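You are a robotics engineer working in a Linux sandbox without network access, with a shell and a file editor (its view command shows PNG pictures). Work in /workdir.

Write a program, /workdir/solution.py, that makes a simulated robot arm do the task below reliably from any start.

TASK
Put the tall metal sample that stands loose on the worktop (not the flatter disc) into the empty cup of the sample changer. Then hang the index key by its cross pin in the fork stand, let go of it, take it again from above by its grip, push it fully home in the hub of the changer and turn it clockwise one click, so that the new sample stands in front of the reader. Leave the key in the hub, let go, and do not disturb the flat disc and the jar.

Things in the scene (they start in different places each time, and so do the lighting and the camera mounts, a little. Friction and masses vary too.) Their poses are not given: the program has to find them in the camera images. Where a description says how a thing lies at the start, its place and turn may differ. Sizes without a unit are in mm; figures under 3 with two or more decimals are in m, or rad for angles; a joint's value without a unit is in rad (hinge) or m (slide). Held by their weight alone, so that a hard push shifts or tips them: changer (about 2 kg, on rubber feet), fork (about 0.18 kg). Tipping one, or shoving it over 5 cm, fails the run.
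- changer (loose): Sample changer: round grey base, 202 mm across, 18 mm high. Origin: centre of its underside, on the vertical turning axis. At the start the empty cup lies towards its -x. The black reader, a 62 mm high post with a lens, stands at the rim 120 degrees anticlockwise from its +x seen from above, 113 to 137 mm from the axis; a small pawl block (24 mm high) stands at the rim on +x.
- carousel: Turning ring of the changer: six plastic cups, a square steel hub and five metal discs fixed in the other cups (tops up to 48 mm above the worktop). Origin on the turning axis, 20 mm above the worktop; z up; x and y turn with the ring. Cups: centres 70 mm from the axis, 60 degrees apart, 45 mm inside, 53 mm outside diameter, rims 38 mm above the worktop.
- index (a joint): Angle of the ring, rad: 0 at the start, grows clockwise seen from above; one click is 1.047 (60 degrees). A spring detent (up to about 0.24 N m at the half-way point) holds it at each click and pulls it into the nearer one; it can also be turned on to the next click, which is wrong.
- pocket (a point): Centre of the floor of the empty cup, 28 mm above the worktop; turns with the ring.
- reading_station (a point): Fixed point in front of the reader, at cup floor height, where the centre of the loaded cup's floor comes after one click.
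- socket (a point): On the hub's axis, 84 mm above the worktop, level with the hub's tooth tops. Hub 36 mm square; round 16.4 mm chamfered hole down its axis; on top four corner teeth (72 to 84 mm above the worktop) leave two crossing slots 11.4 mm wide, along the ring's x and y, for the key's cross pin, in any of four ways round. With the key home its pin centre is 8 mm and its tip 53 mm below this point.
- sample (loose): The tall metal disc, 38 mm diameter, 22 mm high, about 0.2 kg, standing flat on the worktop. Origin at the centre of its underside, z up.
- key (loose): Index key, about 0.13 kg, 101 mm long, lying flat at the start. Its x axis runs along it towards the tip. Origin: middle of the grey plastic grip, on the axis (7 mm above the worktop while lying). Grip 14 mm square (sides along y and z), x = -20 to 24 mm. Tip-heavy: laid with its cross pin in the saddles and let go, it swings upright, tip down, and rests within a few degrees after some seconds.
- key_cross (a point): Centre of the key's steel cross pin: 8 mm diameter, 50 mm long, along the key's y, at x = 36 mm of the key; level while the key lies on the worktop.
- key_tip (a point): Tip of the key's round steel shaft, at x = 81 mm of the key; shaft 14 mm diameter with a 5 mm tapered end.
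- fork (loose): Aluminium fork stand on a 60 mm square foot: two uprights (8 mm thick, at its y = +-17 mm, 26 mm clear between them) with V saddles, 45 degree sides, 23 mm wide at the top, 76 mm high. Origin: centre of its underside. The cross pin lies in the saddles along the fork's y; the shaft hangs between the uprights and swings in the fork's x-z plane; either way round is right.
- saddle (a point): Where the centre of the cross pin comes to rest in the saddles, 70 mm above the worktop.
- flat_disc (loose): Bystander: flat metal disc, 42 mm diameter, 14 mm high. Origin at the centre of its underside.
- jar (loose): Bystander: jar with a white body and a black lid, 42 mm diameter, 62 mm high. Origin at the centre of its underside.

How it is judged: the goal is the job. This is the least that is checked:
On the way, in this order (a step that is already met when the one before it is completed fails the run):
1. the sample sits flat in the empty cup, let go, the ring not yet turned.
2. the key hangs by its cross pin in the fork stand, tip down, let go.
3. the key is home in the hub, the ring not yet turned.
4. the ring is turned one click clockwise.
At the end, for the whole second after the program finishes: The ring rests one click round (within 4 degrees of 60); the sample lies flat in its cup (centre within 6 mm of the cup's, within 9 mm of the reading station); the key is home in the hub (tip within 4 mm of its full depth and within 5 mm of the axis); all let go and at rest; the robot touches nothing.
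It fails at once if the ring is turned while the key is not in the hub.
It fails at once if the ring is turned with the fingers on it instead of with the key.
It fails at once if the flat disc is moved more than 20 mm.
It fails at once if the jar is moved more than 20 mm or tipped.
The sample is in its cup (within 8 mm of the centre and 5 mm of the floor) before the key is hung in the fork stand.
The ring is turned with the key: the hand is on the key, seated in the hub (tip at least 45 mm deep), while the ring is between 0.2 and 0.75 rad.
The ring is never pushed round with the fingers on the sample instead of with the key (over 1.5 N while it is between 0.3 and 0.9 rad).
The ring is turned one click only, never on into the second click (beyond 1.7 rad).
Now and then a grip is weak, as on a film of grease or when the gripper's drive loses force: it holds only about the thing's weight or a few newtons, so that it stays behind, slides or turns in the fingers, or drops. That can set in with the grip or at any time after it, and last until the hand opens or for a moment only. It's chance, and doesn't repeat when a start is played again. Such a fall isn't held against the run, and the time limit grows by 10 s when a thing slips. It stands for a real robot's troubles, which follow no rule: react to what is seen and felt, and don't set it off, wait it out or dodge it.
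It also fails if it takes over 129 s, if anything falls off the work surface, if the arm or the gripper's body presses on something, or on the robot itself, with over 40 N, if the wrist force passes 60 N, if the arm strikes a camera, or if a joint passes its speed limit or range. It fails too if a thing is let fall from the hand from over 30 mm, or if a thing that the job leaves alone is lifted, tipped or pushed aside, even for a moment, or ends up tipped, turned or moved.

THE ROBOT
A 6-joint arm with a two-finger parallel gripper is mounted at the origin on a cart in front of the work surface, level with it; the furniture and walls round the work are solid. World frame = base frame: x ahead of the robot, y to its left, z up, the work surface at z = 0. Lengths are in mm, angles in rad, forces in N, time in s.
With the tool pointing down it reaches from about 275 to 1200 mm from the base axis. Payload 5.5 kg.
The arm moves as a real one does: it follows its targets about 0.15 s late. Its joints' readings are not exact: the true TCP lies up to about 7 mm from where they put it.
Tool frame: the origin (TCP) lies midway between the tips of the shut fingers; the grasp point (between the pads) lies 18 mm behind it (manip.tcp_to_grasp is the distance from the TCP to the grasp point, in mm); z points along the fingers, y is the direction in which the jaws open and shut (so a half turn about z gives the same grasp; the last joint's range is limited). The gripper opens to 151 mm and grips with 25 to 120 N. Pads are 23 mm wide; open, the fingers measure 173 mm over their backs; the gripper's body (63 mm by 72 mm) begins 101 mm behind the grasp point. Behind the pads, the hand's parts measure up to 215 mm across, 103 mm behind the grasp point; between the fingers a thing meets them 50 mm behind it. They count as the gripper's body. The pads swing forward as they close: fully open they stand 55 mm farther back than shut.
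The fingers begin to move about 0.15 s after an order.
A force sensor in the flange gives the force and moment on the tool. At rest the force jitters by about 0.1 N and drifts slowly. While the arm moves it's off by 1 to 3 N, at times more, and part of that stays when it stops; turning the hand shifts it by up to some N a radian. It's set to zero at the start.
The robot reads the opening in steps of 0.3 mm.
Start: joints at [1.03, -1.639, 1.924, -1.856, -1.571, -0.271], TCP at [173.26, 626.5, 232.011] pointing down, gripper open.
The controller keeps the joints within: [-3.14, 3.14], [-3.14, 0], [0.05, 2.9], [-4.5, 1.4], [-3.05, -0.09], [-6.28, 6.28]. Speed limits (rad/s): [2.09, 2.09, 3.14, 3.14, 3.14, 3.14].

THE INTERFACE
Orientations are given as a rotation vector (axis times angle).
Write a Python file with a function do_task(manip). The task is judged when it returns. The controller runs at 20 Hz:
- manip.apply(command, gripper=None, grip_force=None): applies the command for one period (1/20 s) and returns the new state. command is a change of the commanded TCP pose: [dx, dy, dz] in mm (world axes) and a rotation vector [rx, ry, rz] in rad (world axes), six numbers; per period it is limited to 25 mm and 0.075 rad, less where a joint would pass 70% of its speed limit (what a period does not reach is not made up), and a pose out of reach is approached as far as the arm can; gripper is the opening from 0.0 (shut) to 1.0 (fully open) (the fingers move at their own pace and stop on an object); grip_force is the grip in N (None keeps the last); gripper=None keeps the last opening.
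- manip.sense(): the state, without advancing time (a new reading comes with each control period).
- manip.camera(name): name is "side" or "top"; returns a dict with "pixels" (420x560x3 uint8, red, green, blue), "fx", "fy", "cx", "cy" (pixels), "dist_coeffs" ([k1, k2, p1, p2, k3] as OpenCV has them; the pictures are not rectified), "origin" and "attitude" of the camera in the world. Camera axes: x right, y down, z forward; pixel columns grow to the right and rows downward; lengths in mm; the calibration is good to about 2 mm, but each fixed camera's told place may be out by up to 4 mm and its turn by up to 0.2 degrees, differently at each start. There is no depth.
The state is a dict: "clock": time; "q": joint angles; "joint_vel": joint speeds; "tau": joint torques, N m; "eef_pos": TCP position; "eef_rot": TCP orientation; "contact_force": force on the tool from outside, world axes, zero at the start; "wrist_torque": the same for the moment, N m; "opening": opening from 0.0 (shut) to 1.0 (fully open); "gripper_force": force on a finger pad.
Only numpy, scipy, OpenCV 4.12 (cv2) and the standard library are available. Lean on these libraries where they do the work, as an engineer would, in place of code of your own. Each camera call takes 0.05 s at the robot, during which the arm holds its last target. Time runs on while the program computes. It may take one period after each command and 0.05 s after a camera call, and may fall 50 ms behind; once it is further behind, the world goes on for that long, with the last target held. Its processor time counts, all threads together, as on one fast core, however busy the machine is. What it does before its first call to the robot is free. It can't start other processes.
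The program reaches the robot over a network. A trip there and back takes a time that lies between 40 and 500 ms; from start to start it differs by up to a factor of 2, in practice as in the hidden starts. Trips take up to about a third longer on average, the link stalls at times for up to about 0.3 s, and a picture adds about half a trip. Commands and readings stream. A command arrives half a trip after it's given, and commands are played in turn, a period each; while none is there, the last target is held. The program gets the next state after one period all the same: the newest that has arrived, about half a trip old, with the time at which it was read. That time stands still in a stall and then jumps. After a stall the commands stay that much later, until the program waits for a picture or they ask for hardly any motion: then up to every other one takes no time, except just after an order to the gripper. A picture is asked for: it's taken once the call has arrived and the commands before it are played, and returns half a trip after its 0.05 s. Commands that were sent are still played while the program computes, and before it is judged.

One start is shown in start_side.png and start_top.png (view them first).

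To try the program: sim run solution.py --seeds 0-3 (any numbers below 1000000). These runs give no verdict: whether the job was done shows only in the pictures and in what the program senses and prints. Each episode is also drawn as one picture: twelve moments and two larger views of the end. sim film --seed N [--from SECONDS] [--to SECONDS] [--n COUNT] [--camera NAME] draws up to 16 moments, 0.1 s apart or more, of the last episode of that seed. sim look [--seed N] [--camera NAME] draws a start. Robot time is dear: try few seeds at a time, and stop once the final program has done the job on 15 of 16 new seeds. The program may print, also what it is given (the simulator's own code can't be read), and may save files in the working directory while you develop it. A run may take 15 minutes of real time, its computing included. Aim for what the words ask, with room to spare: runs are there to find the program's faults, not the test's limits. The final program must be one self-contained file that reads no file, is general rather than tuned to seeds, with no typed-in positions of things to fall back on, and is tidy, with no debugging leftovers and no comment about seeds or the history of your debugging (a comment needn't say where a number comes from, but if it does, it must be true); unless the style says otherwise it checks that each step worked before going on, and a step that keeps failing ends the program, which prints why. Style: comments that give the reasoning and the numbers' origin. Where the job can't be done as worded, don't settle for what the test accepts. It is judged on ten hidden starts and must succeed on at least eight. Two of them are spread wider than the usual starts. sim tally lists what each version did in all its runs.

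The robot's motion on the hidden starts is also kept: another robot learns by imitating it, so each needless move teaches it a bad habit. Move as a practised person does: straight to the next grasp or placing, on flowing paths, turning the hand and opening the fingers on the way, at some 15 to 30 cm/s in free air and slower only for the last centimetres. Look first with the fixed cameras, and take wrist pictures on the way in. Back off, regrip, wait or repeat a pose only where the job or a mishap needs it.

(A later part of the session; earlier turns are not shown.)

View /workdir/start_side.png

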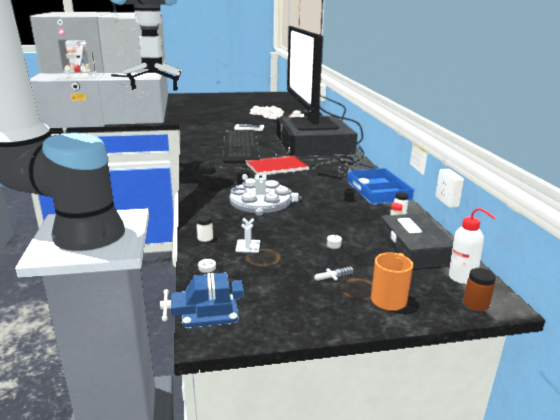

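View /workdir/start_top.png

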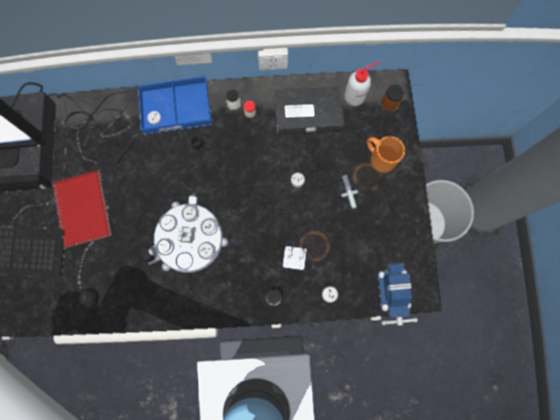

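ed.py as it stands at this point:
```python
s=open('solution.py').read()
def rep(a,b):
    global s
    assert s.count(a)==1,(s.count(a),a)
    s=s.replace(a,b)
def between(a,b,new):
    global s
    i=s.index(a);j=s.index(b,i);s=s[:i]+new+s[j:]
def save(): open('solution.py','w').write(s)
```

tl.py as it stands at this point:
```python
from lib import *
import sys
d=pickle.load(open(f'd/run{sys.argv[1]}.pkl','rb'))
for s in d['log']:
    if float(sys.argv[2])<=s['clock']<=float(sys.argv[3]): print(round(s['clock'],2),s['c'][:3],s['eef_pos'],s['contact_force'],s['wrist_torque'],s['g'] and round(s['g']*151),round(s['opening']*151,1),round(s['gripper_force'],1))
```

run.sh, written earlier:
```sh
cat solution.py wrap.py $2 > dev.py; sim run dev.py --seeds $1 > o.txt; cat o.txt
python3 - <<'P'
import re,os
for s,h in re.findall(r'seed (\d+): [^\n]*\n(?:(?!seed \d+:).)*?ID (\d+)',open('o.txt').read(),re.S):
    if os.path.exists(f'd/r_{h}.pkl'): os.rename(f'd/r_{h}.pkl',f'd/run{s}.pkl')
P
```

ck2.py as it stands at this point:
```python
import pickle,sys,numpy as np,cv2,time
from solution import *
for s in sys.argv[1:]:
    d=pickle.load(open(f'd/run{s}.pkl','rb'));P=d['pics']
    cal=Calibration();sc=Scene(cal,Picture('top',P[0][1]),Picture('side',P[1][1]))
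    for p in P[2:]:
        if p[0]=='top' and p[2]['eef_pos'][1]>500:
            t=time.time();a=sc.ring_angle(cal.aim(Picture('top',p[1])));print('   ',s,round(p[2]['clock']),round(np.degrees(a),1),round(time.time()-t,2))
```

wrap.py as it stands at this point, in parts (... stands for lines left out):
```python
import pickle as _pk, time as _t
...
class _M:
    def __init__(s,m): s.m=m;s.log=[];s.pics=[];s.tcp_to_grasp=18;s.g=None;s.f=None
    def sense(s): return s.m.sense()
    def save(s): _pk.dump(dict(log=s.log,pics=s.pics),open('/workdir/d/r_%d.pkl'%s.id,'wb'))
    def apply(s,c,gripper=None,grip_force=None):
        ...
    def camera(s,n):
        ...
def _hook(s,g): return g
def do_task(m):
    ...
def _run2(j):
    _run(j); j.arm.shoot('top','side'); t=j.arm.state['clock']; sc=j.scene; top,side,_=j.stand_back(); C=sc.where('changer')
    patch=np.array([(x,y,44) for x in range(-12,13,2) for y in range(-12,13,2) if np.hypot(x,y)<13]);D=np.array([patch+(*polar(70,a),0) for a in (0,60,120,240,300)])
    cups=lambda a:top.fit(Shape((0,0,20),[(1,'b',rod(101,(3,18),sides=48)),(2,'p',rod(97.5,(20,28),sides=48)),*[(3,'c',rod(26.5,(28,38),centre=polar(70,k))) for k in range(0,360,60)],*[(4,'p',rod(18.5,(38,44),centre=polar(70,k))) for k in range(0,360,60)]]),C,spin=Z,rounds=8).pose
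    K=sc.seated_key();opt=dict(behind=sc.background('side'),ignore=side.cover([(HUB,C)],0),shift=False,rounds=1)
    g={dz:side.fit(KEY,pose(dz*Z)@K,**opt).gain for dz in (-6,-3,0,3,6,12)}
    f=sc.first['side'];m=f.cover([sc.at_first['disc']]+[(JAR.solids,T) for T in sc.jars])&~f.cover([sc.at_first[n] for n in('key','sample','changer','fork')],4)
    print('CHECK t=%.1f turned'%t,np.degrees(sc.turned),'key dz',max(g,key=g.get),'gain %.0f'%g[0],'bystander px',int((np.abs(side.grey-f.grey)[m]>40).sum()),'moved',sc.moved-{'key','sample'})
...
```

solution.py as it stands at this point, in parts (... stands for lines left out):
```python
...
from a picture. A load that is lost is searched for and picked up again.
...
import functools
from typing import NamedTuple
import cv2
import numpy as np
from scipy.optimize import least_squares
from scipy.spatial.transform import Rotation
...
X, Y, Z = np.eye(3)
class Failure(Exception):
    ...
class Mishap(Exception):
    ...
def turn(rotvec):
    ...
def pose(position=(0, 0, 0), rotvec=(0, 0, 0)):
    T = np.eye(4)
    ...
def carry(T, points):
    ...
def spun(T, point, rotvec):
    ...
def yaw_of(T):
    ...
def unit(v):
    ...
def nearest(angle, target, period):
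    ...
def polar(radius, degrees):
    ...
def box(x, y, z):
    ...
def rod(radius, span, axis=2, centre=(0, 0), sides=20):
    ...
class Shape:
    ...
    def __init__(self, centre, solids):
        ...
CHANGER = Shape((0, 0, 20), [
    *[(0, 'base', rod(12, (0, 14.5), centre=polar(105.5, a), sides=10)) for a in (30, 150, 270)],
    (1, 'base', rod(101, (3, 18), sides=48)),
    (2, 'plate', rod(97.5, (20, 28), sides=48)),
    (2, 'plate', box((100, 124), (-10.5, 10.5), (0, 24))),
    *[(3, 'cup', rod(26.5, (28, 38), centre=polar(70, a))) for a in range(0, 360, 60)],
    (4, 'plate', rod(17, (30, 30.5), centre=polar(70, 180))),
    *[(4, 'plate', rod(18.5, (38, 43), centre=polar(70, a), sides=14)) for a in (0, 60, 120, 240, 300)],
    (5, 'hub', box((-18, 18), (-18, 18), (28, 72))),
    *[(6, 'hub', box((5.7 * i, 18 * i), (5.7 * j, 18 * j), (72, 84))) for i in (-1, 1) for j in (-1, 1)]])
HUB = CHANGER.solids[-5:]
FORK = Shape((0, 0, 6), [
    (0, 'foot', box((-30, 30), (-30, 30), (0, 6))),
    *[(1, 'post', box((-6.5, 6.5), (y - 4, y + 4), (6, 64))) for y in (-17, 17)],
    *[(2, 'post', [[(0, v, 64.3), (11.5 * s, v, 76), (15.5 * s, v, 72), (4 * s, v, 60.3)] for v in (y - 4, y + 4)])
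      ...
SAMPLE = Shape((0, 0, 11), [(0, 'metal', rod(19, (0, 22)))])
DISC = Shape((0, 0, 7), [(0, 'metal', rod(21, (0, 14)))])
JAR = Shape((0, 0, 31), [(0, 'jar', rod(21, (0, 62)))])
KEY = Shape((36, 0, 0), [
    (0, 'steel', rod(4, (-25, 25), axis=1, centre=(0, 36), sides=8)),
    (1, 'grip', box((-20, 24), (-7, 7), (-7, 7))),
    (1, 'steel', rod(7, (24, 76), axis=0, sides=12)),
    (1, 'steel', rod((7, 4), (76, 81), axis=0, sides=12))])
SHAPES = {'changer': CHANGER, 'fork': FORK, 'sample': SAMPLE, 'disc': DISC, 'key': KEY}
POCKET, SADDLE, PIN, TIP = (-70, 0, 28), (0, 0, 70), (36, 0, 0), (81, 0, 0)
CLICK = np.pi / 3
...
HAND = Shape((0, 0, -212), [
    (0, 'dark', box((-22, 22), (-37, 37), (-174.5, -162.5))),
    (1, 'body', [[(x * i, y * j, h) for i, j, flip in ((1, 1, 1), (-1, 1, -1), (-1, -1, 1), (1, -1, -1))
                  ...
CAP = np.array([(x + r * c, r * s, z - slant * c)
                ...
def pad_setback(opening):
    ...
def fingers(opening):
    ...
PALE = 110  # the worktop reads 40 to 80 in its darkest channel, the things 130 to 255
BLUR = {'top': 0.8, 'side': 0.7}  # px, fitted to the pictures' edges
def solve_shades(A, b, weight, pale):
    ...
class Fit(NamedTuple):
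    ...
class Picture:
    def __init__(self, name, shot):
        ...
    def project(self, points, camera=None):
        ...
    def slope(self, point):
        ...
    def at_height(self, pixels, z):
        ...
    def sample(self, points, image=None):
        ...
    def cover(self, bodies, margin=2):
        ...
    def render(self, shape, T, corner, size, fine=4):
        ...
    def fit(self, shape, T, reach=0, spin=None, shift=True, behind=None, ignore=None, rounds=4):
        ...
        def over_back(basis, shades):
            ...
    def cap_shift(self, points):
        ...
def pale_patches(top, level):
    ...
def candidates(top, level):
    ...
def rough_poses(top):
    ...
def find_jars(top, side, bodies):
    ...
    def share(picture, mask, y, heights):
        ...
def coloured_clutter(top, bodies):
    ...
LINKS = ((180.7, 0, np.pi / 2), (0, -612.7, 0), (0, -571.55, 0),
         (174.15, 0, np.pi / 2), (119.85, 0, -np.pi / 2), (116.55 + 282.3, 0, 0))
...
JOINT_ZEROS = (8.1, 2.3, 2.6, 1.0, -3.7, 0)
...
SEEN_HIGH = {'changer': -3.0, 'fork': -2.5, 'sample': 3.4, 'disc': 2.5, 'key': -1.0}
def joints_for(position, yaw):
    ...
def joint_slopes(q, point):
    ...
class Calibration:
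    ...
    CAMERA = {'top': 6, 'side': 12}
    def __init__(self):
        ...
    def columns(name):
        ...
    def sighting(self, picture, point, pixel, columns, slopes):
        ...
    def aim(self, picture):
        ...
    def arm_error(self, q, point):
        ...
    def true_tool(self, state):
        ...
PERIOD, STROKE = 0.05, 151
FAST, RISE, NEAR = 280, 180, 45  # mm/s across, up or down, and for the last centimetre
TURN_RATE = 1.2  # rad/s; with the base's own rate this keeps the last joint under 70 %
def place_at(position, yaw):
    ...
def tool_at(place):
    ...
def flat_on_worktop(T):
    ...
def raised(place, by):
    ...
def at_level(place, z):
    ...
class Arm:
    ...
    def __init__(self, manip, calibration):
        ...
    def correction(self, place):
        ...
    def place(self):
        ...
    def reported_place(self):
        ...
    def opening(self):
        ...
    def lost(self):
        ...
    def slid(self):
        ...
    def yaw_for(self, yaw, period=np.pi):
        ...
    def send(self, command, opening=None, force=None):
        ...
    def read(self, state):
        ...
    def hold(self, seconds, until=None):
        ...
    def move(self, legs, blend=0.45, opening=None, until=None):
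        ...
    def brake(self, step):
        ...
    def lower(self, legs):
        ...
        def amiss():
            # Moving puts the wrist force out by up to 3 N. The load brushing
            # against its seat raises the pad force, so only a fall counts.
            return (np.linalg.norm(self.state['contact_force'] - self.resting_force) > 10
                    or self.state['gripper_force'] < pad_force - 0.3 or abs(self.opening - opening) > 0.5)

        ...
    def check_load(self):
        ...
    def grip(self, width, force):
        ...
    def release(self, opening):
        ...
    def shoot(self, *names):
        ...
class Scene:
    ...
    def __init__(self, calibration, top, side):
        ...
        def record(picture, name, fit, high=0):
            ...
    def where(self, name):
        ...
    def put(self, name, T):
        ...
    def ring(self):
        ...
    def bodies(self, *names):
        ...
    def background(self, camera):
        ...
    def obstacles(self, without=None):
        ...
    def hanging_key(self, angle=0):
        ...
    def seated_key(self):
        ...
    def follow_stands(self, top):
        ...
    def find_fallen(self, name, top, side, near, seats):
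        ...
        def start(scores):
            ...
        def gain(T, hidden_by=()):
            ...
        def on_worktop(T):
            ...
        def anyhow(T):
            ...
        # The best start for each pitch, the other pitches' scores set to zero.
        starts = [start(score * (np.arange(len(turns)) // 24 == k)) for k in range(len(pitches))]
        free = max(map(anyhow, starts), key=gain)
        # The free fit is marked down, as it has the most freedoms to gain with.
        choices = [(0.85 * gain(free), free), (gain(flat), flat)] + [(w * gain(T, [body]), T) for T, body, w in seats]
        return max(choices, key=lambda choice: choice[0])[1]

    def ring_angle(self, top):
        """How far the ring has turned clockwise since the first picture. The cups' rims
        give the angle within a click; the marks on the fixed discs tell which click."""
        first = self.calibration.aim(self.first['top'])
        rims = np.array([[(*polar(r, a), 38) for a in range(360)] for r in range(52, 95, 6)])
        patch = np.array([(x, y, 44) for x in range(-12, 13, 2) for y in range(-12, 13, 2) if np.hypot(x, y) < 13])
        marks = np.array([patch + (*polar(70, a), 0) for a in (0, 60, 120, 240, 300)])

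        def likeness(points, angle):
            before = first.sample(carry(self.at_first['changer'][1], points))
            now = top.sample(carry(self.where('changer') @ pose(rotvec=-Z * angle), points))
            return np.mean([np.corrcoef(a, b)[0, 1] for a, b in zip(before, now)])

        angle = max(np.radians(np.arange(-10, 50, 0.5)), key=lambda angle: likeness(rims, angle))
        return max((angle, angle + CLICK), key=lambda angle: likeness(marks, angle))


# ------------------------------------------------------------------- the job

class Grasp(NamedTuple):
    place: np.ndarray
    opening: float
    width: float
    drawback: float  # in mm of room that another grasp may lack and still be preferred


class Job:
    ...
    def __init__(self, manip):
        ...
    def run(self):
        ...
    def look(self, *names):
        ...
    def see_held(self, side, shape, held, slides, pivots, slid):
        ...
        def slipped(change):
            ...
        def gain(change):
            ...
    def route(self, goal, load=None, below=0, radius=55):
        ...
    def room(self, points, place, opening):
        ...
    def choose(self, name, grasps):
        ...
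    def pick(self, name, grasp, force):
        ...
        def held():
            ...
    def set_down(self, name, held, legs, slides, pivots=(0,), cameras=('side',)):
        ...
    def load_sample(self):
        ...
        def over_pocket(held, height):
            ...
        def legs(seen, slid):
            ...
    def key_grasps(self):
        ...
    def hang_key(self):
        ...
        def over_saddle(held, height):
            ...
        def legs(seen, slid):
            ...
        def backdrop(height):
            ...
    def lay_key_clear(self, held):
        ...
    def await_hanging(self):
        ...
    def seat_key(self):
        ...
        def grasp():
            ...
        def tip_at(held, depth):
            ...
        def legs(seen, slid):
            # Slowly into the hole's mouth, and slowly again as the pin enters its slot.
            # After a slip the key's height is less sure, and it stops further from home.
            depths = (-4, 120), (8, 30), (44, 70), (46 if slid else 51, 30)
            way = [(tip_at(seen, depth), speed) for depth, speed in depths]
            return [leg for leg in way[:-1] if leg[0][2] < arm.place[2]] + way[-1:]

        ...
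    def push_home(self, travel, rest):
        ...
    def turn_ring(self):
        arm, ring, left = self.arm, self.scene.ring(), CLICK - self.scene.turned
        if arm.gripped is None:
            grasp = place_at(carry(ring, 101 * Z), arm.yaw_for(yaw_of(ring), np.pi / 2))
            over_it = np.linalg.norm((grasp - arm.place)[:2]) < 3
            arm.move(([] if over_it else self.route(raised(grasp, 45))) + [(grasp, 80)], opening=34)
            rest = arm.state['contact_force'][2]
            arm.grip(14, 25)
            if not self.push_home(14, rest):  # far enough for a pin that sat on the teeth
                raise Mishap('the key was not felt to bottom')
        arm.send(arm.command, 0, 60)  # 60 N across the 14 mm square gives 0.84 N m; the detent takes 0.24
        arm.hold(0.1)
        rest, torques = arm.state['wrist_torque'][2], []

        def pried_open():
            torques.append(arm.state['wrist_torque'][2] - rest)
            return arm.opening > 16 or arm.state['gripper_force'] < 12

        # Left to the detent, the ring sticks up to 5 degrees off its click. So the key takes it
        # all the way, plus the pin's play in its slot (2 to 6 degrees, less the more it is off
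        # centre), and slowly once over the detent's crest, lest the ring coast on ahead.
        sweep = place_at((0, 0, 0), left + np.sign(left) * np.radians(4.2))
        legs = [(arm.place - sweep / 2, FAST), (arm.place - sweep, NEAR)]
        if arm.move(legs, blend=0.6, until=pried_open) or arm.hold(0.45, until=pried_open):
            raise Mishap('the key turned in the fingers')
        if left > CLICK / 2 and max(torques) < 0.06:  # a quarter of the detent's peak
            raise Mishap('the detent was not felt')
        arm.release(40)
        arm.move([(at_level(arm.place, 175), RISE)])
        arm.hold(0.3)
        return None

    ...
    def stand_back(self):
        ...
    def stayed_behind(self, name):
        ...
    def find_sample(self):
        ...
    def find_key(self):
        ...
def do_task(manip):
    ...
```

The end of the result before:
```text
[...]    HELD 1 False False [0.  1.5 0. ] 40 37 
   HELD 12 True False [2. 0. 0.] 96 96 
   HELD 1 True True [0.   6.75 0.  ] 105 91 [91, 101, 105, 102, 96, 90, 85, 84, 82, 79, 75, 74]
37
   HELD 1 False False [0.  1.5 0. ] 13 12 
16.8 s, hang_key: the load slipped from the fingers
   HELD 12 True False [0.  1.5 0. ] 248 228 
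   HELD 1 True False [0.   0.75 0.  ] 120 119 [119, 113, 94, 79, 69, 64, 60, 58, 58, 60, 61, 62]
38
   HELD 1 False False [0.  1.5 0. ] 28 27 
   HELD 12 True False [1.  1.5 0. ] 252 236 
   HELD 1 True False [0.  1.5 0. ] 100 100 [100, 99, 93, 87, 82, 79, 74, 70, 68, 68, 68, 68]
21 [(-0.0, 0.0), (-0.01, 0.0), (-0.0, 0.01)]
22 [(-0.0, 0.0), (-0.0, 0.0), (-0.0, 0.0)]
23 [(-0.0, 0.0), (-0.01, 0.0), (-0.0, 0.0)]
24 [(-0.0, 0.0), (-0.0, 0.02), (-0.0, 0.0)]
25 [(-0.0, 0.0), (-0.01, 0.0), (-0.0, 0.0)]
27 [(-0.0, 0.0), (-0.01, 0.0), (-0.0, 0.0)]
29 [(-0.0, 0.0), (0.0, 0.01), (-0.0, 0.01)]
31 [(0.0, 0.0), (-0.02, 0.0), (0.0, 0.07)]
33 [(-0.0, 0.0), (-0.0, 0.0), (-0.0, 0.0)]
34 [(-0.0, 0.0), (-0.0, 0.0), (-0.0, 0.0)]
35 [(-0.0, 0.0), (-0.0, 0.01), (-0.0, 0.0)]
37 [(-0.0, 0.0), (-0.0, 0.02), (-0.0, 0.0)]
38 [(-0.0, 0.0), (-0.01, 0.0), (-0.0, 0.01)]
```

```bash
cd /workdir && python3 - <<'P'
import ed
ed.rep("(44, 70), (46 if slid else 51, 30)","(40, 70), (43 if slid else 51, 30)")
ed.rep("""            # against its seat raises the pad force, so only a fall counts.
""","""            # against its seat raises the pad force, so only a large rise counts.
""")
ed.rep("self.state['gripper_force'] < pad_force - 0.3 or","not -0.3 < self.state['gripper_force'] - pad_force < 4 or")
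ed.rep("np.radians(4.2)","np.radians(4.5)")
ed.save()
P
cat > ck3.py <<'P'
import pickle,sys,numpy as np,cv2,time
from solution import *
for s in sys.argv[1:]:
    d=pickle.load(open(f'd/run{s}.pkl','rb'));P=d['pics']
    cal=Calibration();sc=Scene(cal,Picture('top',P[0][1]),Picture('side',P[1][1]));C=sc.where('changer')
    o=[np.degrees(sc.ring_angle(cal.aim(Picture('top',P[-2][1]))))-60]
    first=cal.aim(sc.first['side']);eye=np.linalg.inv(C)@np.r_[first.pose[:3,3],1];v=np.degrees(np.arctan2(eye[1],eye[0]))
    for p in [P[-1]]+([P[-3]] if int(s)>35 else []):
        b=cal.aim(Picture('side',p[1]))
        for half,rs,z in ((180,range(52,95,6),38),(70,range(76,98,4),31),(70,range(76,98,4),35)):
            pts=np.array([[(*polar(r,v+a),z) for a in range(-half,half)] for r in rs]);A=first.sample(carry(C,pts))
            an=np.arange(-29,30,.5);c=[np.mean([np.corrcoef(x,y)[0,1] for x,y in zip(A,b.sample(carry(C@pose(rotvec=-Z*np.radians(a)),pts)))]) for a in an]
            o.append(an[np.argmax(c)])
    print(s,np.round(o,1))
P
python3 ck3.py 9 26 27 28 29 30 31 33 34 35 36 37 38
```

```text
9 [-0.  1.  0.  0.]
26 [-1.  0. -1. -1.]
27 [-1.5 -1.  -1.  -1. ]
28 [-1.5 -1.  -1.5 -1.5]
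29 [-0.5 -0.5 -0.5 -0.5]
30 [-0.   0.5  0.   0. ]
31 [2.  2.5 1.5 1.5]
33 [-1.  -2.  -1.5 -1.5]
34 [-1.  -0.5 -1.  -1. ]
35 [-0.   0.5  0.   0. ]
36 [-0.5  0.  -0.5 -0.5 -0.5 -1.  -0.5]
37 [-1.5  0.  -1.  -1.   0.  -1.  -0.5]
38 [-2.   0.  -1.  -1.   0.  -0.5 -1. ]
```

```bash
cd /workdir && python3 - <<'P'
import ed
ed.between("    def ring_angle(self, top):","\n\n\n# ------------------------------------------------------------------- the job",'''    def best_turn(self, picture, points, angles):
        """The clockwise turn, of those given, after which rows of points on the ring
        look most as they did in that camera's first picture."""
        before = self.calibration.aim(self.first[picture.name]).sample(carry(self.at_first['changer'][1], points))

        def likeness(angle):
            now = picture.sample(carry(self.where('changer') @ pose(rotvec=-Z * angle), points))
            return np.mean([np.corrcoef(a, b)[0, 1] for a, b in zip(before, now)])

        return max(angles, key=likeness)

    def ring_angle(self, top):
        """The cups' rims give the angle within a click; the marks on the fixed discs tell which click."""
        rims = np.array([[(*polar(r, a), 38) for a in range(360)] for r in range(52, 95, 6)])
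        patch = np.array([(x, y, 44) for x in range(-12, 13, 2) for y in range(-12, 13, 2) if np.hypot(x, y) < 13])
        marks = np.array([patch + (*polar(70, a), 0) for a in (0, 60, 120, 240, 300)])
        angle = self.best_turn(top, rims, np.radians(np.arange(-10, 50, 0.5)))
        return self.best_turn(top, marks, (angle, angle + CLICK))

    def off_click(self, side):
        """The ring's angle from its nearest click, to about a degree, from the walls
        of the cups that face the side camera. The arm may be over the changer."""
        x, y, _ = carry(np.linalg.inv(self.where('changer')), side.pose[:3, 3])
        arc = np.degrees(np.arctan2(y, x)) + np.arange(-70, 70)
        walls = np.array([[(*polar(r, a), 33) for a in arc] for r in range(76, 98, 4)])
        return self.best_turn(side, walls, np.radians(np.arange(-30, 30, 0.5)))''')
ed.rep("""        arm.hold(0.3)
        return None
""","""        off = np.degrees(self.scene.off_click(*arm.shoot('side')))
        if abs(off) > 2.7:  # 4 degrees are allowed, less the picture's error
            raise Mishap(f'the ring rests {off:.1f} degrees off its click')
        return None
""")
ed.save()
w=open('wrap.py').read().replace("_run(j); j.arm.shoot('top','side'); t=","_run(j); t=");open('wrap.py','w').write(w)
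P
awk 'length>120{print NR": "length}' solution.py
cat > hook.py <<'F'
def _hook(s,g):
    # drop the key during its descent into the hub
    if len(s.pics)==8 and not hasattr(s,'done'):
        k=len(s.log)-s.pics[-1][3]-6
        if k==0: print('DROP',s.log[-1]['clock']); return s.log[-1]['opening']+5/151
        if k==4 and s.g==0: s.done=1; return 0.
    return g
F
bash run.sh 32; bash run.sh 39 hook.py; python3 tl.py 36 6.3 8 | awk 'NR%2'; python3 - <<'P'
import pickle
d=pickle.load(open('d/run36.pkl','rb'));print([(p[0],round(p[2]['clock'],1),p[3]) for p in d['pics']])
P
```

```text
seed 32: ran (44.81 s, 0.47 s of it while the program computed)
  peaks (forces smoothed over 0.04 s; joint_speed as a share of its limit): {'wrist_N': 13.4, 'joint_speed': 0.39}
  printed:
    ID 292116
    CHECK t=37.2 turned 60.49999999999999 key dz -3 gain 19 bystander px 0 moved set()
    Done: the sample is loaded and the ring is one click round.
seed 32 drawn, picture: /workdir/pics/film_78_32.png
1 run
seed 39: ran (67.29 s, 1.9 s of it while the program computed)
  peaks (forces smoothed over 0.04 s; joint_speed as a share of its limit): {'wrist_N': 17.86, 'joint_speed': 0.38}
  printed:
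    ID 287638
    DROP 30.2
    31.1 s, seat_key: the load slipped from the fingers
    46.8 s, turn_ring: the ring rests -4.0 degrees off its click
    CHECK t=60.5 turned 61.0 key dz -3 gain 53 bystander px 0 moved set()
    Done: the sample is loaded and the ring is one click round.
seed 39 drawn, picture: /workdir/pics/film_79_39.png
1 run
6.33 [-0.03  0.03  8.21] [ 450.67 -117.09   12.04] [-3.56  2.23  5.57] [0.26 0.45 0.02] 0.0 36.1 24.6
6.42 [-0.03  0.03  9.  ] [ 450.67 -117.1    12.04] [-3.7   2.5   5.53] [0.26 0.44 0.01] 0.0 36.1 24.6
6.54 [0.1  1.02 8.36] [ 450.48 -116.96   12.19] [-2.12  1.16 -2.21] [-0.02  0.03  0.01] 0.0 36.1 25.5
6.62 [0.64 4.97 5.79] [ 450.17 -116.73   13.37] [-2.68  1.15 -2.84] [-0.01  0.02  0.02] 0.0 36.1 25.5
6.71 [ 1.35 10.24  2.37] [ 450.02 -116.62   18.26] [-3.57  1.16 -2.83] [-0.03  0.03  0.02] 0.0 36.1 25.5
6.83 [ 1.78 13.38  0.33] [ 450.05 -116.64   32.45] [-3.22  1.7  -2.75] [-0.03  0.01  0.01] 0.0 36.1 25.5
6.93 [ 1.85 13.88  0.01] [ 450.23 -116.64   48.26] [-4.24  0.65 -1.97] [-0.05  0.02  0.02] 0.0 36.1 25.5
7.03 [ 1.85 13.88  0.01] [ 450.49 -115.85   63.64] [-3.98  1.65 -1.95] [-0.19  0.05  0.01] 0.0 36.1 25.5
7.11 [ 1.85 13.88  0.01] [ 451.1  -112.19   76.18] [-3.83 -0.78 -0.8 ] [-0.3   0.04  0.01] 0.0 36.7 13.9
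7.23 [ 1.85 13.88  0.01] [453.41 -96.7   88.78] [-3.46 -1.28 -0.04] [-0.3   0.05  0.02] 0.0 26.3 0.0
7.33 [0.92 6.94 0.  ] [456.34 -75.45  93.05] [-2.16 -0.19 -0.89] [-0.16  0.03  0.01] 0.0 1.6 0.0
7.42 [0. 0. 0.] [459.44 -52.1   94.37] [-1.39  0.6   0.27] [-0.08  0.03  0.01] 34 0.0 0.0
7.53 [0. 0. 0.] [463.33 -22.79  94.79] [-1.58 -0.14 -1.49] [-0.04  0.03  0.01] 34 0.0 0.0
7.61 [0. 0. 0.] [466.08  -2.16  94.93] [-3.51  1.22 -0.52] [-0.02  0.02  0.01] 34 0.0 0.0
7.72 [0. 0. 0.] [470.28  29.56  95.03] [-3.72  2.17  0.44] [ 0.17 -0.02  0.02] 34 -0.0 0.0
7.83 [0. 0. 0.] [473.02  52.37  95.02] [-2.21  4.49  0.05] [ 0.36 -0.03  0.02] 34 -0.0 0.0
7.93 [0. 0. 0.] [474.09  62.57  95.06] [-3.05  2.12 -1.45] [0.19 0.   0.02] 34 -0.0 0.0
8.0 [0. 0. 0.] [474.35  65.27  95.01] [-2.93  1.36 -0.16] [0.09 0.01 0.01] 34 7.6 0.0
[('top', 0.4, 0), ('side', 1.1, 0), ('top', 12.4, 209), ('side', 13.0, 209), ('top', 20.9, 345), ('side', 21.6, 345), ('side', 31.2, 522), ('side', 35.9, 602), ('side', 36.6, 602), ('side', 41.6, 689), ('top', 51.2, 868), ('side', 51.8, 868), ('top', 57.4, 968), ('side', 58.1, 968)]
```

```bash
cd /workdir && python3 ck2.py 39; python3 - <<'P'
import pickle,numpy as np
L=pickle.load(open('d/run39.pkl','rb'))['log']
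I=[k for k in range(1,len(L)) if L[k]['f']==60 and L[k-1]['f']!=60]
for i in I:
    y0=L[i]['q'][5]
    print(np.degrees(L[i]['q'][0]-y0),[(round(np.degrees(l['q'][5]-y0)),round(float(l['wrist_torque'][2]-L[i]['wrist_torque'][2]),2),round(l['opening']*151,1)) for l in L[i-3:i+55:2]])
P
python3 tl.py 39 30.2 31.6
```

```text
    39 36 0.0 0.11
    39 51 57.0 0.1
    39 65 61.5 0.1
75.94608720898644 [(0, -0.0, 13.0), (0, -0.01, 13.0), (0, 0.0, 13.0), (0, 0.01, 13.0), (0, -0.01, 13.0), (0, -0.0, 11.4), (0, -0.01, 11.4), (0, -0.02, 11.4), (0, -0.01, 11.4), (0, -0.0, 11.4), (2, 0.0, 11.4), (5, -0.0, 11.4), (12, 0.2, 11.4), (17, 0.12, 11.4), (24, 0.19, 11.4), (29, 0.24, 11.4), (33, 0.27, 11.4), (37, 0.18, 11.4), (40, 0.0, 11.4), (43, -0.04, 11.4), (46, -0.04, 11.4), (49, -0.04, 11.4), (51, -0.03, 11.4), (55, -0.03, 11.4), (57, -0.03, 11.4), (59, -0.03, 11.4), (62, -0.02, 11.4), (63, -0.01, 11.4), (64, -0.0, 11.4)]
108.94440239646876 [(0, 0.0, 13.3), (0, 0.0, 13.3), (0, 0.0, 13.3), (0, 0.0, 13.3), (0, 0.0, 13.3), (0, 0.01, 13.3), (0, -0.01, 11.4), (0, -0.0, 11.4), (0, -0.0, 11.4), (0, -0.0, 11.4), (1, -0.01, 11.4), (3, 0.05, 11.4), (5, 0.04, 11.4), (7, 0.03, 11.4), (7, 0.07, 11.4), (7, 0.04, 11.4), (7, 0.05, 11.4), (7, 0.05, 11.4), (8, 0.05, 11.4), (8, 0.05, 11.4), (8, 0.06, 13.9), (8, -0.0, 29.7), (8, -0.0, 39.9), (8, -0.0, 39.9), (8, -0.01, 39.9), (8, -0.0, 39.9), (8, -0.01, 39.9), (8, -0.0, 39.9), (8, -0.0, 39.9)]
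30.2 [ 0.04 -0.03 -3.77] [584.1  129.56 175.67] [ 0.25 -0.01 -1.16] [-0.03 -0.   -0.  ] 0.0 13.0 26.1
30.24 [ 0.02 -0.02 -2.55] [584.1  129.57 175.67] [-0.05  0.21 -1.38] [-0.03 -0.   -0.01] 0.0 13.0 26.1
30.27 [ 0.01 -0.   -1.76] [584.1  129.56 175.67] [ 0.14  0.37 -1.38] [-0.03 -0.   -0.01] 0.0 13.0 26.1
30.27 [ 0.01 -0.   -1.5 ] [584.1  129.56 175.67] [ 0.14  0.37 -1.38] [-0.03 -0.   -0.01] 0.0 13.0 26.1
30.27 [ 0.01 -0.   -1.5 ] [584.1  129.56 175.67] [ 0.14  0.37 -1.38] [-0.03 -0.   -0.01] 0.0 13.0 26.1
30.44 [ 0.01 -0.   -1.5 ] [584.27 129.53 174.09] [ 0.11  0.11 -0.03] [-0.02  0.   -0.01] 0.0 13.0 26.1
30.5 [ 0.01 -0.   -1.6 ] [584.37 129.5  171.72] [-0.35  0.37  0.31] [-0.03  0.   -0.  ] 0.0 13.0 26.1
30.54 [ 0.01 -0.   -1.95] [584.41 129.47 169.26] [ 0.19 -0.8  -0.49] [-0.01 -0.04 -0.  ] 0.0 13.0 26.1
30.58 [ 0.01 -0.   -2.49] [584.29 129.45 166.76] [ 0.14 -0.61 -2.57] [-0.03 -0.   -0.01] 0.0 13.0 26.1
30.61 [ 0.01 -0.   -3.03] [584.2  129.45 165.52] [-0.59 -0.27 -2.46] [-0.03  0.04 -0.  ] 0.0 13.0 26.1
30.68 [ 0.01 -0.   -3.38] [584.29 129.43 162.25] [-0.8  -0.9  -0.96] [-0.03 -0.02  0.01] 0.0 13.0 26.1
30.74 [ 0.02 -0.   -3.5 ] [584.35 129.4  159.47] [-0.61  0.29 -1.21] [-0.02 -0.01  0.  ] 0.0 13.0 26.1
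30.8 [ 0.02 -0.   -3.5 ] [584.34 129.38 156.85] [1.03 0.28 0.08] [-0.04 -0.03 -0.01] 0.0 15.5 0.0
30.85 [ 0.    0.   13.41] [584.39 129.37 154.96] [1.06 0.63 0.55] [-0.02  0.01 -0.  ] 0.0 18.0 0.0
30.88 [ 0.    0.   13.41] [584.41 129.38 153.78] [0.61 1.01 0.63] [-0.01  0.01 -0.  ] 0.0 18.0 0.0
30.94 [-0.    0.    1.24] [584.46 129.36 151.87] [0.53 0.84 0.67] [-0.01 -0.   -0.01] 0.0 18.0 0.0
30.99 [-0.    0.01  3.39] [584.49 129.37 150.25] [ 0.19  0.58 -0.13] [-0.02 -0.    0.01] 0.0 16.5 0.0
31.05 [-0.    0.01  3.62] [584.54 129.36 148.2 ] [0.39 0.33 0.14] [-0.01  0.    0.  ] 0.0 7.6 0.0
31.1 [0. 0. 0.] [584.59 129.36 146.15] [0.5  1.05 0.57] [-0.02  0.01 -0.  ] 34 0.6 0.0
31.13 [0. 0. 0.] [584.61 129.36 144.56] [0.02 0.68 0.48] [-0.02  0.   -0.01] 34 0.0 0.0
31.18 [0. 0. 0.] [584.64 129.36 141.86] [0.45 0.46 0.87] [-0.02  0.    0.  ] 34 0.0 0.0
31.25 [0. 0. 0.] [584.65 129.36 137.78] [-0.42  0.72  0.51] [-0.01 -0.05  0.01] 34 0.0 0.0
31.29 [0. 0. 0.] [584.35 129.36 135.98] [ 0.04  0.32 -3.18] [-0.02 -0.01 -0.02] 34 0.0 0.0
31.34 [0. 0. 0.] [583.75 129.39 137.77] [-0.45  0.67 -3.62] [-0.02  0.05  0.  ] 34 -0.0 0.0
31.39 [0. 0. 0.] [583.94 129.39 143.62] [-0.01  1.1  -0.98] [-0.04  0.01  0.  ] 34 0.0 0.0
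31.45 [0. 0. 0.] [584.62 129.35 150.63] [-0.15  0.73 -0.11] [-0.03 -0.05 -0.01] 34 0.0 0.0
31.48 [0. 0. 0.] [584.75 129.35 153.94] [-0.08  0.52 -0.73] [-0.04 -0.02  0.01] 34 0.0 0.0
31.53 [0. 0. 0.] [584.81 129.37 158.18] [0.43 0.05 1.09] [-0.03  0.    0.01] 34 -0.0 0.0
31.6 [0. 0. 0.] [584.89 129.37 161.96] [0.75 1.02 0.38] [-0.03 -0.01 -0.  ] 34 0.0 0.0
```

```bash
cd /workdir && python3 - <<'P'
import ed
ed.rep("np.radians(4.5)","np.radians(5)")
ed.rep("(2 to 6 degrees, less","(2 to 7 degrees, less")
ed.save()
P
python3 -m pyflakes solution.py 2>/dev/null; awk 'length>120{print NR": "length}' solution.py; sim run solution.py --seeds 100-103
```

```text
seed 100: ran (39.83 s, 0.2 s of it while the program computed)
  peaks (forces smoothed over 0.04 s; joint_speed as a share of its limit): {'wrist_N': 14.34, 'joint_speed': 0.44}
  printed:
    Done: the sample is loaded and the ring is one click round.
seed 101: ran (38.83 s, 0.19 s of it while the program computed)
  peaks (forces smoothed over 0.04 s; joint_speed as a share of its limit): {'wrist_N': 13.91, 'joint_speed': 0.46}
  printed:
    Done: the sample is loaded and the ring is one click round.
seed 102: ran (37.24 s, 0.19 s of it while the program computed)
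  peaks (forces smoothed over 0.04 s; joint_speed as a share of its limit): {'wrist_N': 11.5, 'joint_speed': 0.45}
  printed:
    Done: the sample is loaded and the ring is one click round.
seed 103: ran (38.1 s, 0.19 s of it while the program computed)
  peaks (forces smoothed over 0.04 s; joint_speed as a share of its limit): {'wrist_N': 15.01, 'joint_speed': 0.37}
  printed:
    Done: the sample is loaded and the ring is one click round.
seed 100 drawn, picture: /workdir/pics/film_83_100.png
seed 101 drawn, picture: /workdir/pics/film_83_101.png
seed 102 drawn, picture: /workdir/pics/film_83_102.png
seed 103 drawn, picture: /workdir/pics/film_83_103.png
4 run
```

View /workdir/pics/film_83_100.png

```bash
cd /workdir && sim run solution.py --seeds 104-107
```

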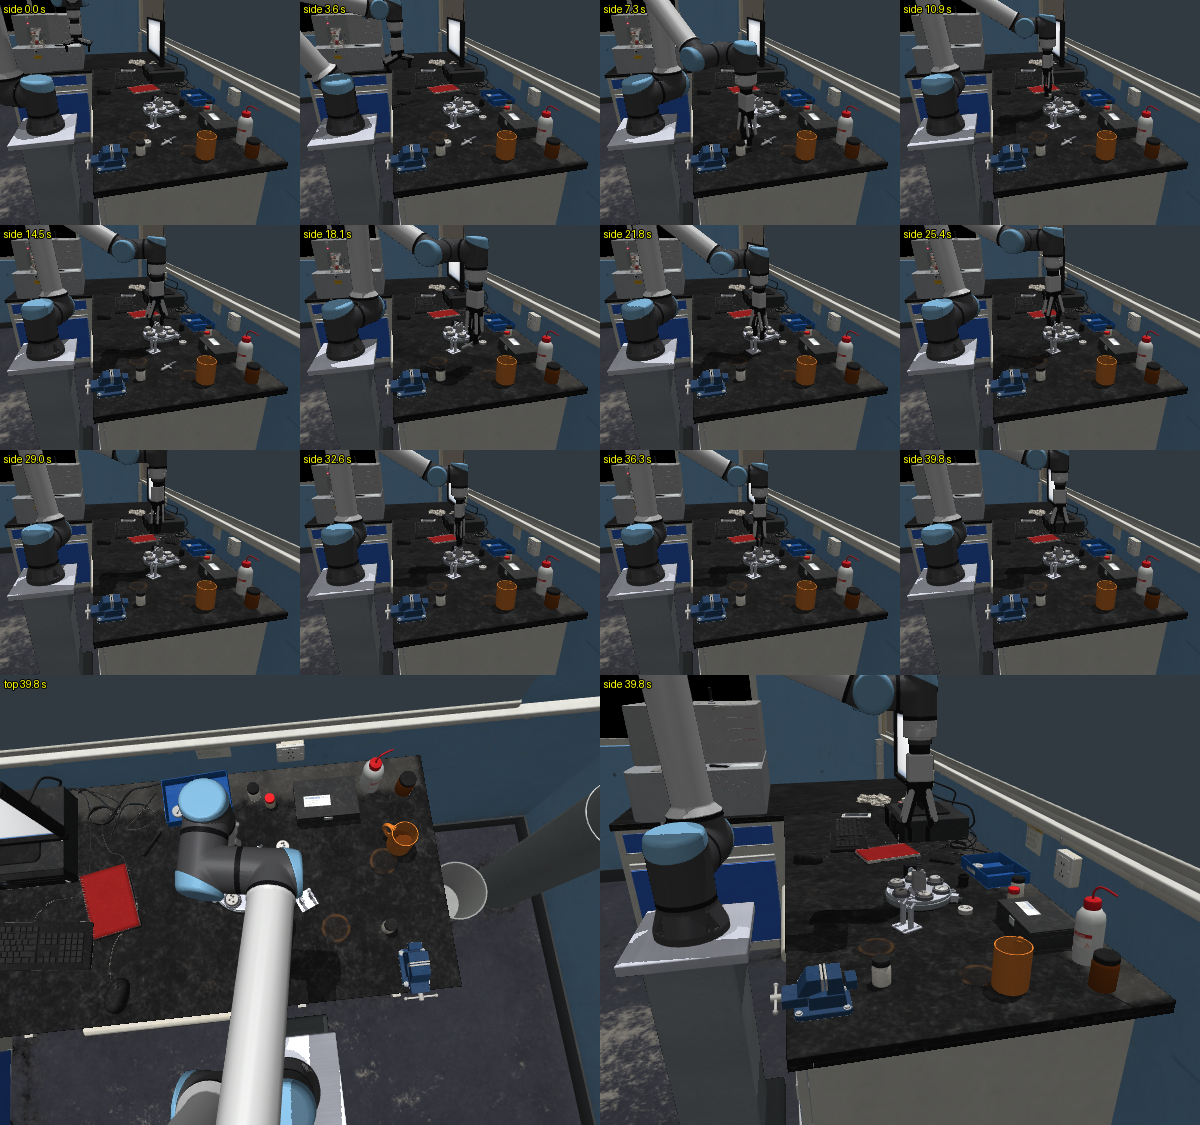

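```text
seed 104: ran (39.33 s, 0.23 s of it while the program computed)
  peaks (forces smoothed over 0.04 s; joint_speed as a share of its limit): {'wrist_N': 13.91, 'joint_speed': 0.37}
  printed:
    Done: the sample is loaded and the ring is one click round.
seed 105: ran (38.85 s, 0.17 s of it while the program computed)
  peaks (forces smoothed over 0.04 s; joint_speed as a share of its limit): {'wrist_N': 13.12, 'joint_speed': 0.37}
  printed:
    Done: the sample is loaded and the ring is one click round.
seed 106: ran (39.51 s, 0.13 s of it while the program computed)
  peaks (forces smoothed over 0.04 s; joint_speed as a share of its limit): {'wrist_N': 13.55, 'joint_speed': 0.45}
  printed:
    Done: the sample is loaded and the ring is one click round.
seed 107: ran (43.13 s, 0.22 s of it while the program computed)
  peaks (forces smoothed over 0.04 s; joint_speed as a share of its limit): {'wrist_N': 12.69, 'joint_speed': 0.46}
  printed:
    16.4 s, hang_key: the load slipped from the fingers
    Done: the sample is loaded and the ring is one click round.
seed 104 drawn, picture: /workdir/pics/film_87_104.png
seed 105 drawn, picture: /workdir/pics/film_87_105.png
seed 106 drawn, picture: /workdir/pics/film_87_106.png
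seed 107 drawn, picture: /workdir/pics/film_87_107.png
4 run
```

```bash
cd /workdir && sim run solution.py --seeds 108-111
```

```text
seed 108: ran (50.65 s, 0.97 s of it while the program computed)
  peaks (forces smoothed over 0.04 s; joint_speed as a share of its limit): {'wrist_N': 15.01, 'joint_speed': 0.38}
  printed:
    34.9 s, turn_ring: the ring rests -3.5 degrees off its click
    Done: the sample is loaded and the ring is one click round.
seed 109: ran (37.65 s, 0.21 s of it while the program computed)
  peaks (forces smoothed over 0.04 s; joint_speed as a share of its limit): {'wrist_N': 14.3, 'joint_speed': 0.46}
  printed:
    Done: the sample is loaded and the ring is one click round.
seed 110: ran (39.68 s, 0.13 s of it while the program computed)
  peaks (forces smoothed over 0.04 s; joint_speed as a share of its limit): {'wrist_N': 14.34, 'joint_speed': 0.38}
  printed:
    Done: the sample is loaded and the ring is one click round.
seed 111: ran (37.99 s, 0.12 s of it while the program computed)
  peaks (forces smoothed over 0.04 s; joint_speed as a share of its limit): {'wrist_N': 10.41, 'joint_speed': 0.36}
  printed:
    Done: the sample is loaded and the ring is one click round.
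seed 108 drawn, picture: /workdir/pics/film_91_108.png
seed 109 drawn, picture: /workdir/pics/film_91_109.png
seed 110 drawn, picture: /workdir/pics/film_91_110.png
seed 111 drawn, picture: /workdir/pics/film_91_111.png
4 run
```

```bash
cd /workdir && sim run solution.py --seeds 112-115
```

View /workdir/pics/film_91_108.png

```text
seed 112: ran (39.35 s, 0.11 s of it while the program computed)
  peaks (forces smoothed over 0.04 s; joint_speed as a share of its limit): {'wrist_N': 13.97, 'joint_speed': 0.38}
  printed:
    Done: the sample is loaded and the ring is one click round.
seed 113: ran (38.89 s, 0.18 s of it while the program computed)
  peaks (forces smoothed over 0.04 s; joint_speed as a share of its limit): {'wrist_N': 11.92, 'joint_speed': 0.37}
  printed:
    Done: the sample is loaded and the ring is one click round.
seed 114: ran (39.42 s, 0.17 s of it while the program computed)
  peaks (forces smoothed over 0.04 s; joint_speed as a share of its limit): {'wrist_N': 14.62, 'joint_speed': 0.37}
  printed:
    Done: the sample is loaded and the ring is one click round.
seed 115: ran (38.93 s, 0.19 s of it while the program computed)
  peaks (forces smoothed over 0.04 s; joint_speed as a share of its limit): {'wrist_N': 14.43, 'joint_speed': 0.41}
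  printed:
    Done: the sample is loaded and the ring is one click round.
seed 112 drawn, picture: /workdir/pics/film_95_112.png
seed 113 drawn, picture: /workdir/pics/film_95_113.png
seed 114 drawn, picture: /workdir/pics/film_95_114.png
seed 115 drawn, picture: /workdir/pics/film_95_115.png
4 run
```

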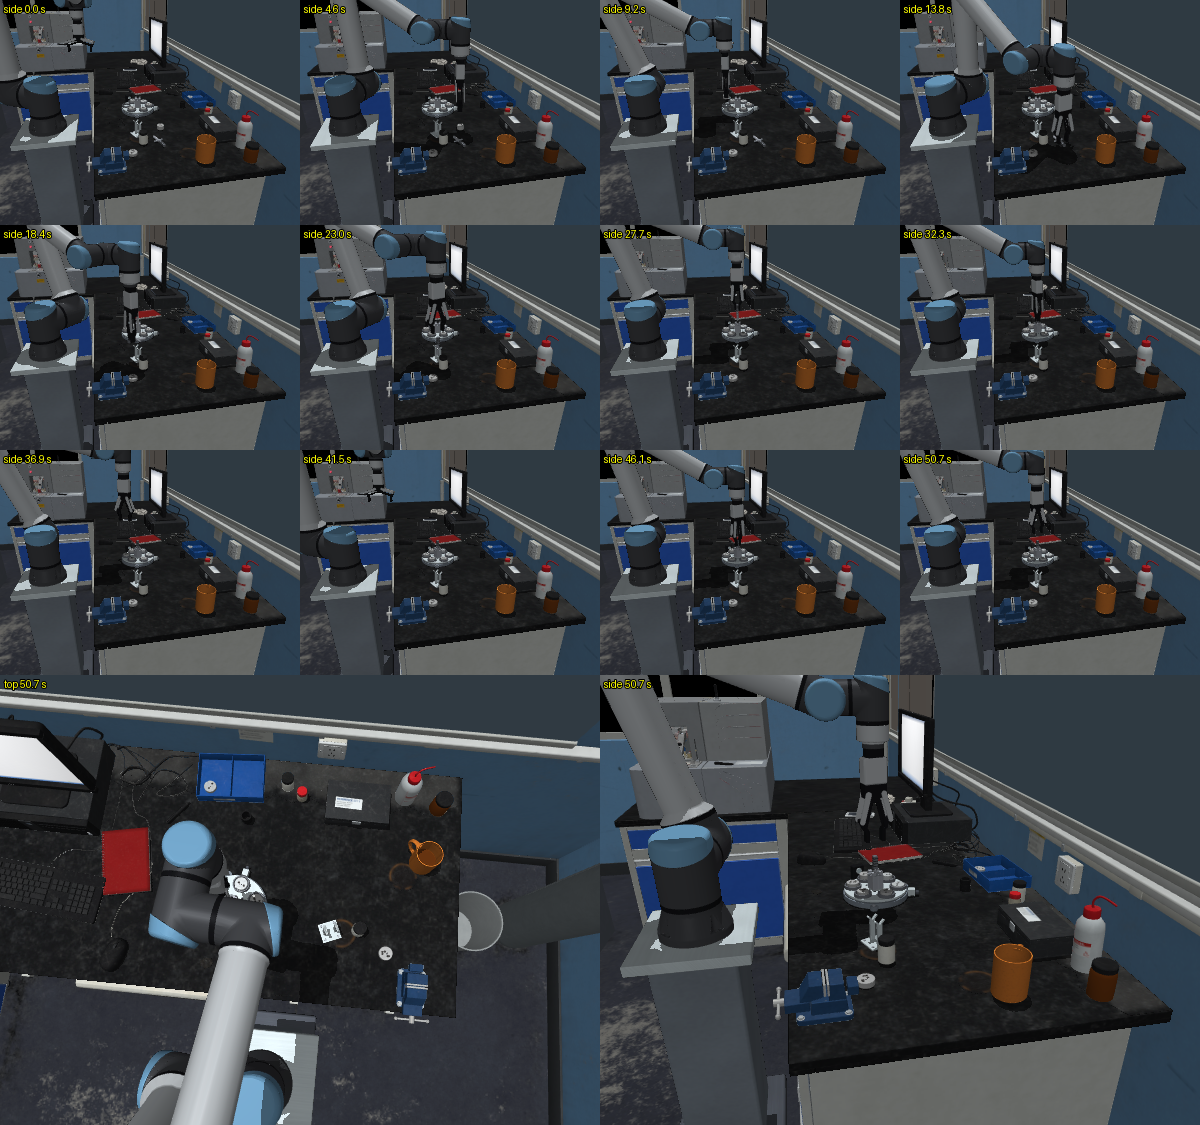

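```bash
cd /workdir && python3 - <<'P'
import cv2,glob,numpy as np
T=[]
for s in range(100,116):
    im=cv2.imread(sorted(glob.glob(f'pics/film_*_{s}.png'))[-1])[825:1005,810:1010]
    im=cv2.resize(im,None,fx=2,fy=2,interpolation=cv2.INTER_CUBIC);cv2.putText(im,str(s),(5,20),0,.7,(0,255,255),2);T.append(im)
cv2.imwrite('P.png',np.vstack([np.hstack(T[i:i+4]) for i in range(0,16,4)]))
P
sim tally | tail -14; grep -n -i 'seed\|debug\|print(' solution.py
```

View /workdir/P.png

```text
versions 1-21: 58 runs
version 22, dev.py: 4 runs, on seeds 26-29; peak wrist force 16 N, highest fall 4 mm, largest shift of a thing to be left alone 0 mm
version 23, dev.py: 1 runs, on seeds 26; peak wrist force 12 N, highest fall 4 mm, largest shift of a thing to be left alone 0 mm
version 24, dev.py: 1 runs, on seeds 9; peak wrist force 14 N, highest fall 52 mm, largest shift of a thing to be left alone 0 mm
version 25, dev.py: 1 runs, on seeds 30; peak wrist force 17 N, highest fall 4 mm, largest shift of a thing to be left alone 0 mm
version 26, dev.py: 1 runs, on seeds 31; peak wrist force 11 N, highest fall 4 mm, largest shift of a thing to be left alone 0 mm
version 27, dev.py: 1 runs, on seeds 31; peak wrist force 14 N, highest fall 4 mm, largest shift of a thing to be left alone 0 mm
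version 28, dev.py: 1 runs, on seeds 31; peak wrist force 13 N, highest fall 4 mm, largest shift of a thing to be left alone 0 mm
version 29, dev.py: 5 runs, on seeds 31-35; peak wrist force 17 N, highest fall 4 mm, largest shift of a thing to be left alone 0 mm
version 30, dev.py: 4 runs, on seeds 32,36-38; peak wrist force 60 N, highest fall 45 mm, largest shift of a thing to be left alone 0 mm
version 31, dev.py: 1 runs, on seeds 32; peak wrist force 13 N, highest fall 6 mm, largest shift of a thing to be left alone 0 mm
version 32, dev.py: 1 runs, on seeds 39; peak wrist force 18 N, highest fall 24 mm, largest shift of a thing to be left alone 0 mm
version 33, solution.py as it stands: 16 runs, on seeds 100-115; peak wrist force 15 N, highest fall 4 mm, largest shift of a thing to be left alone 0 mm
896:                print(f"{self.arm.state['clock']:.1f} s, {step.__name__}: {mishap}")
1019:            print(f'the {name} slid or met something on the way down; looking again')
1297:        print('Done: the sample is loaded and the ring is one click round.')
1299:        print('Stopped:', failure)
```

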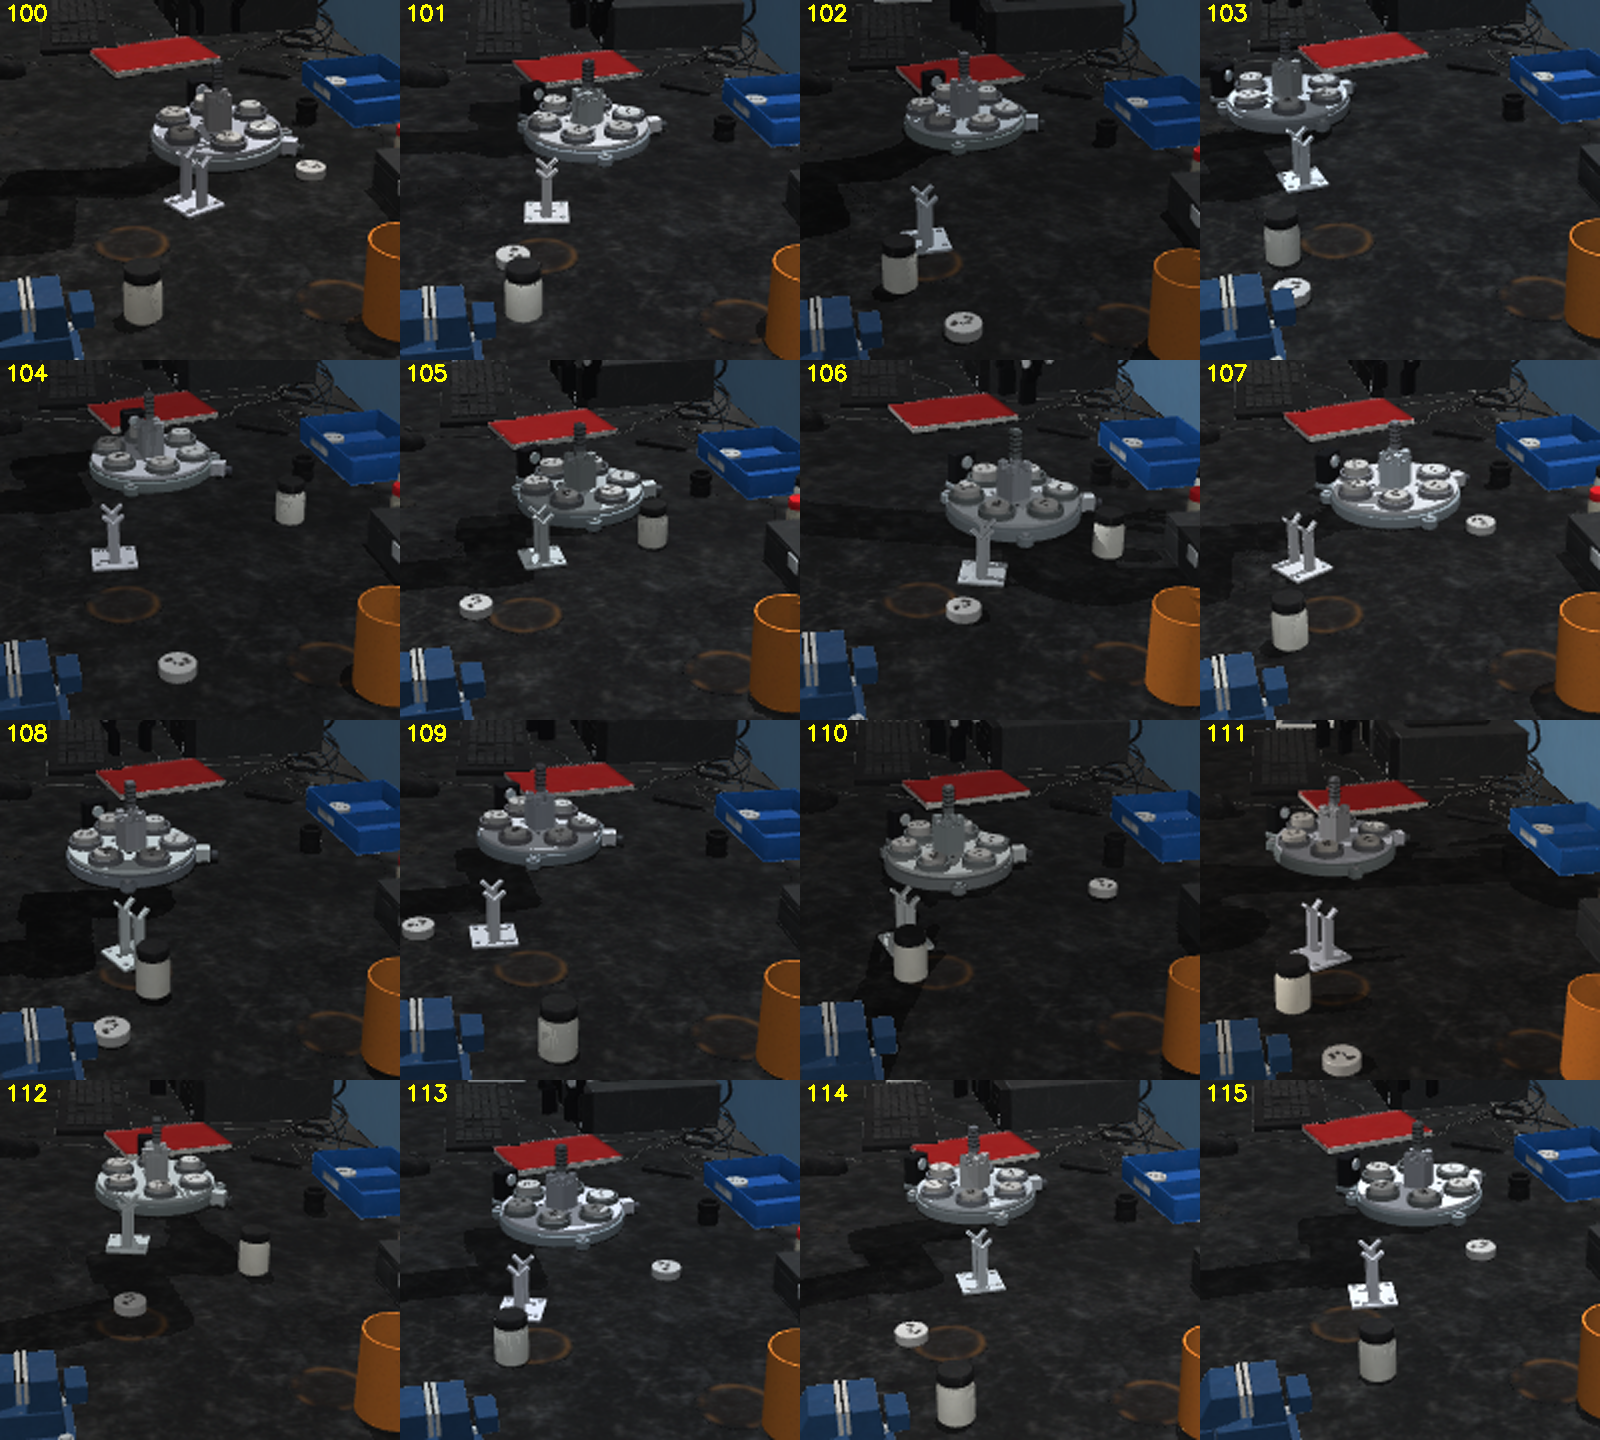

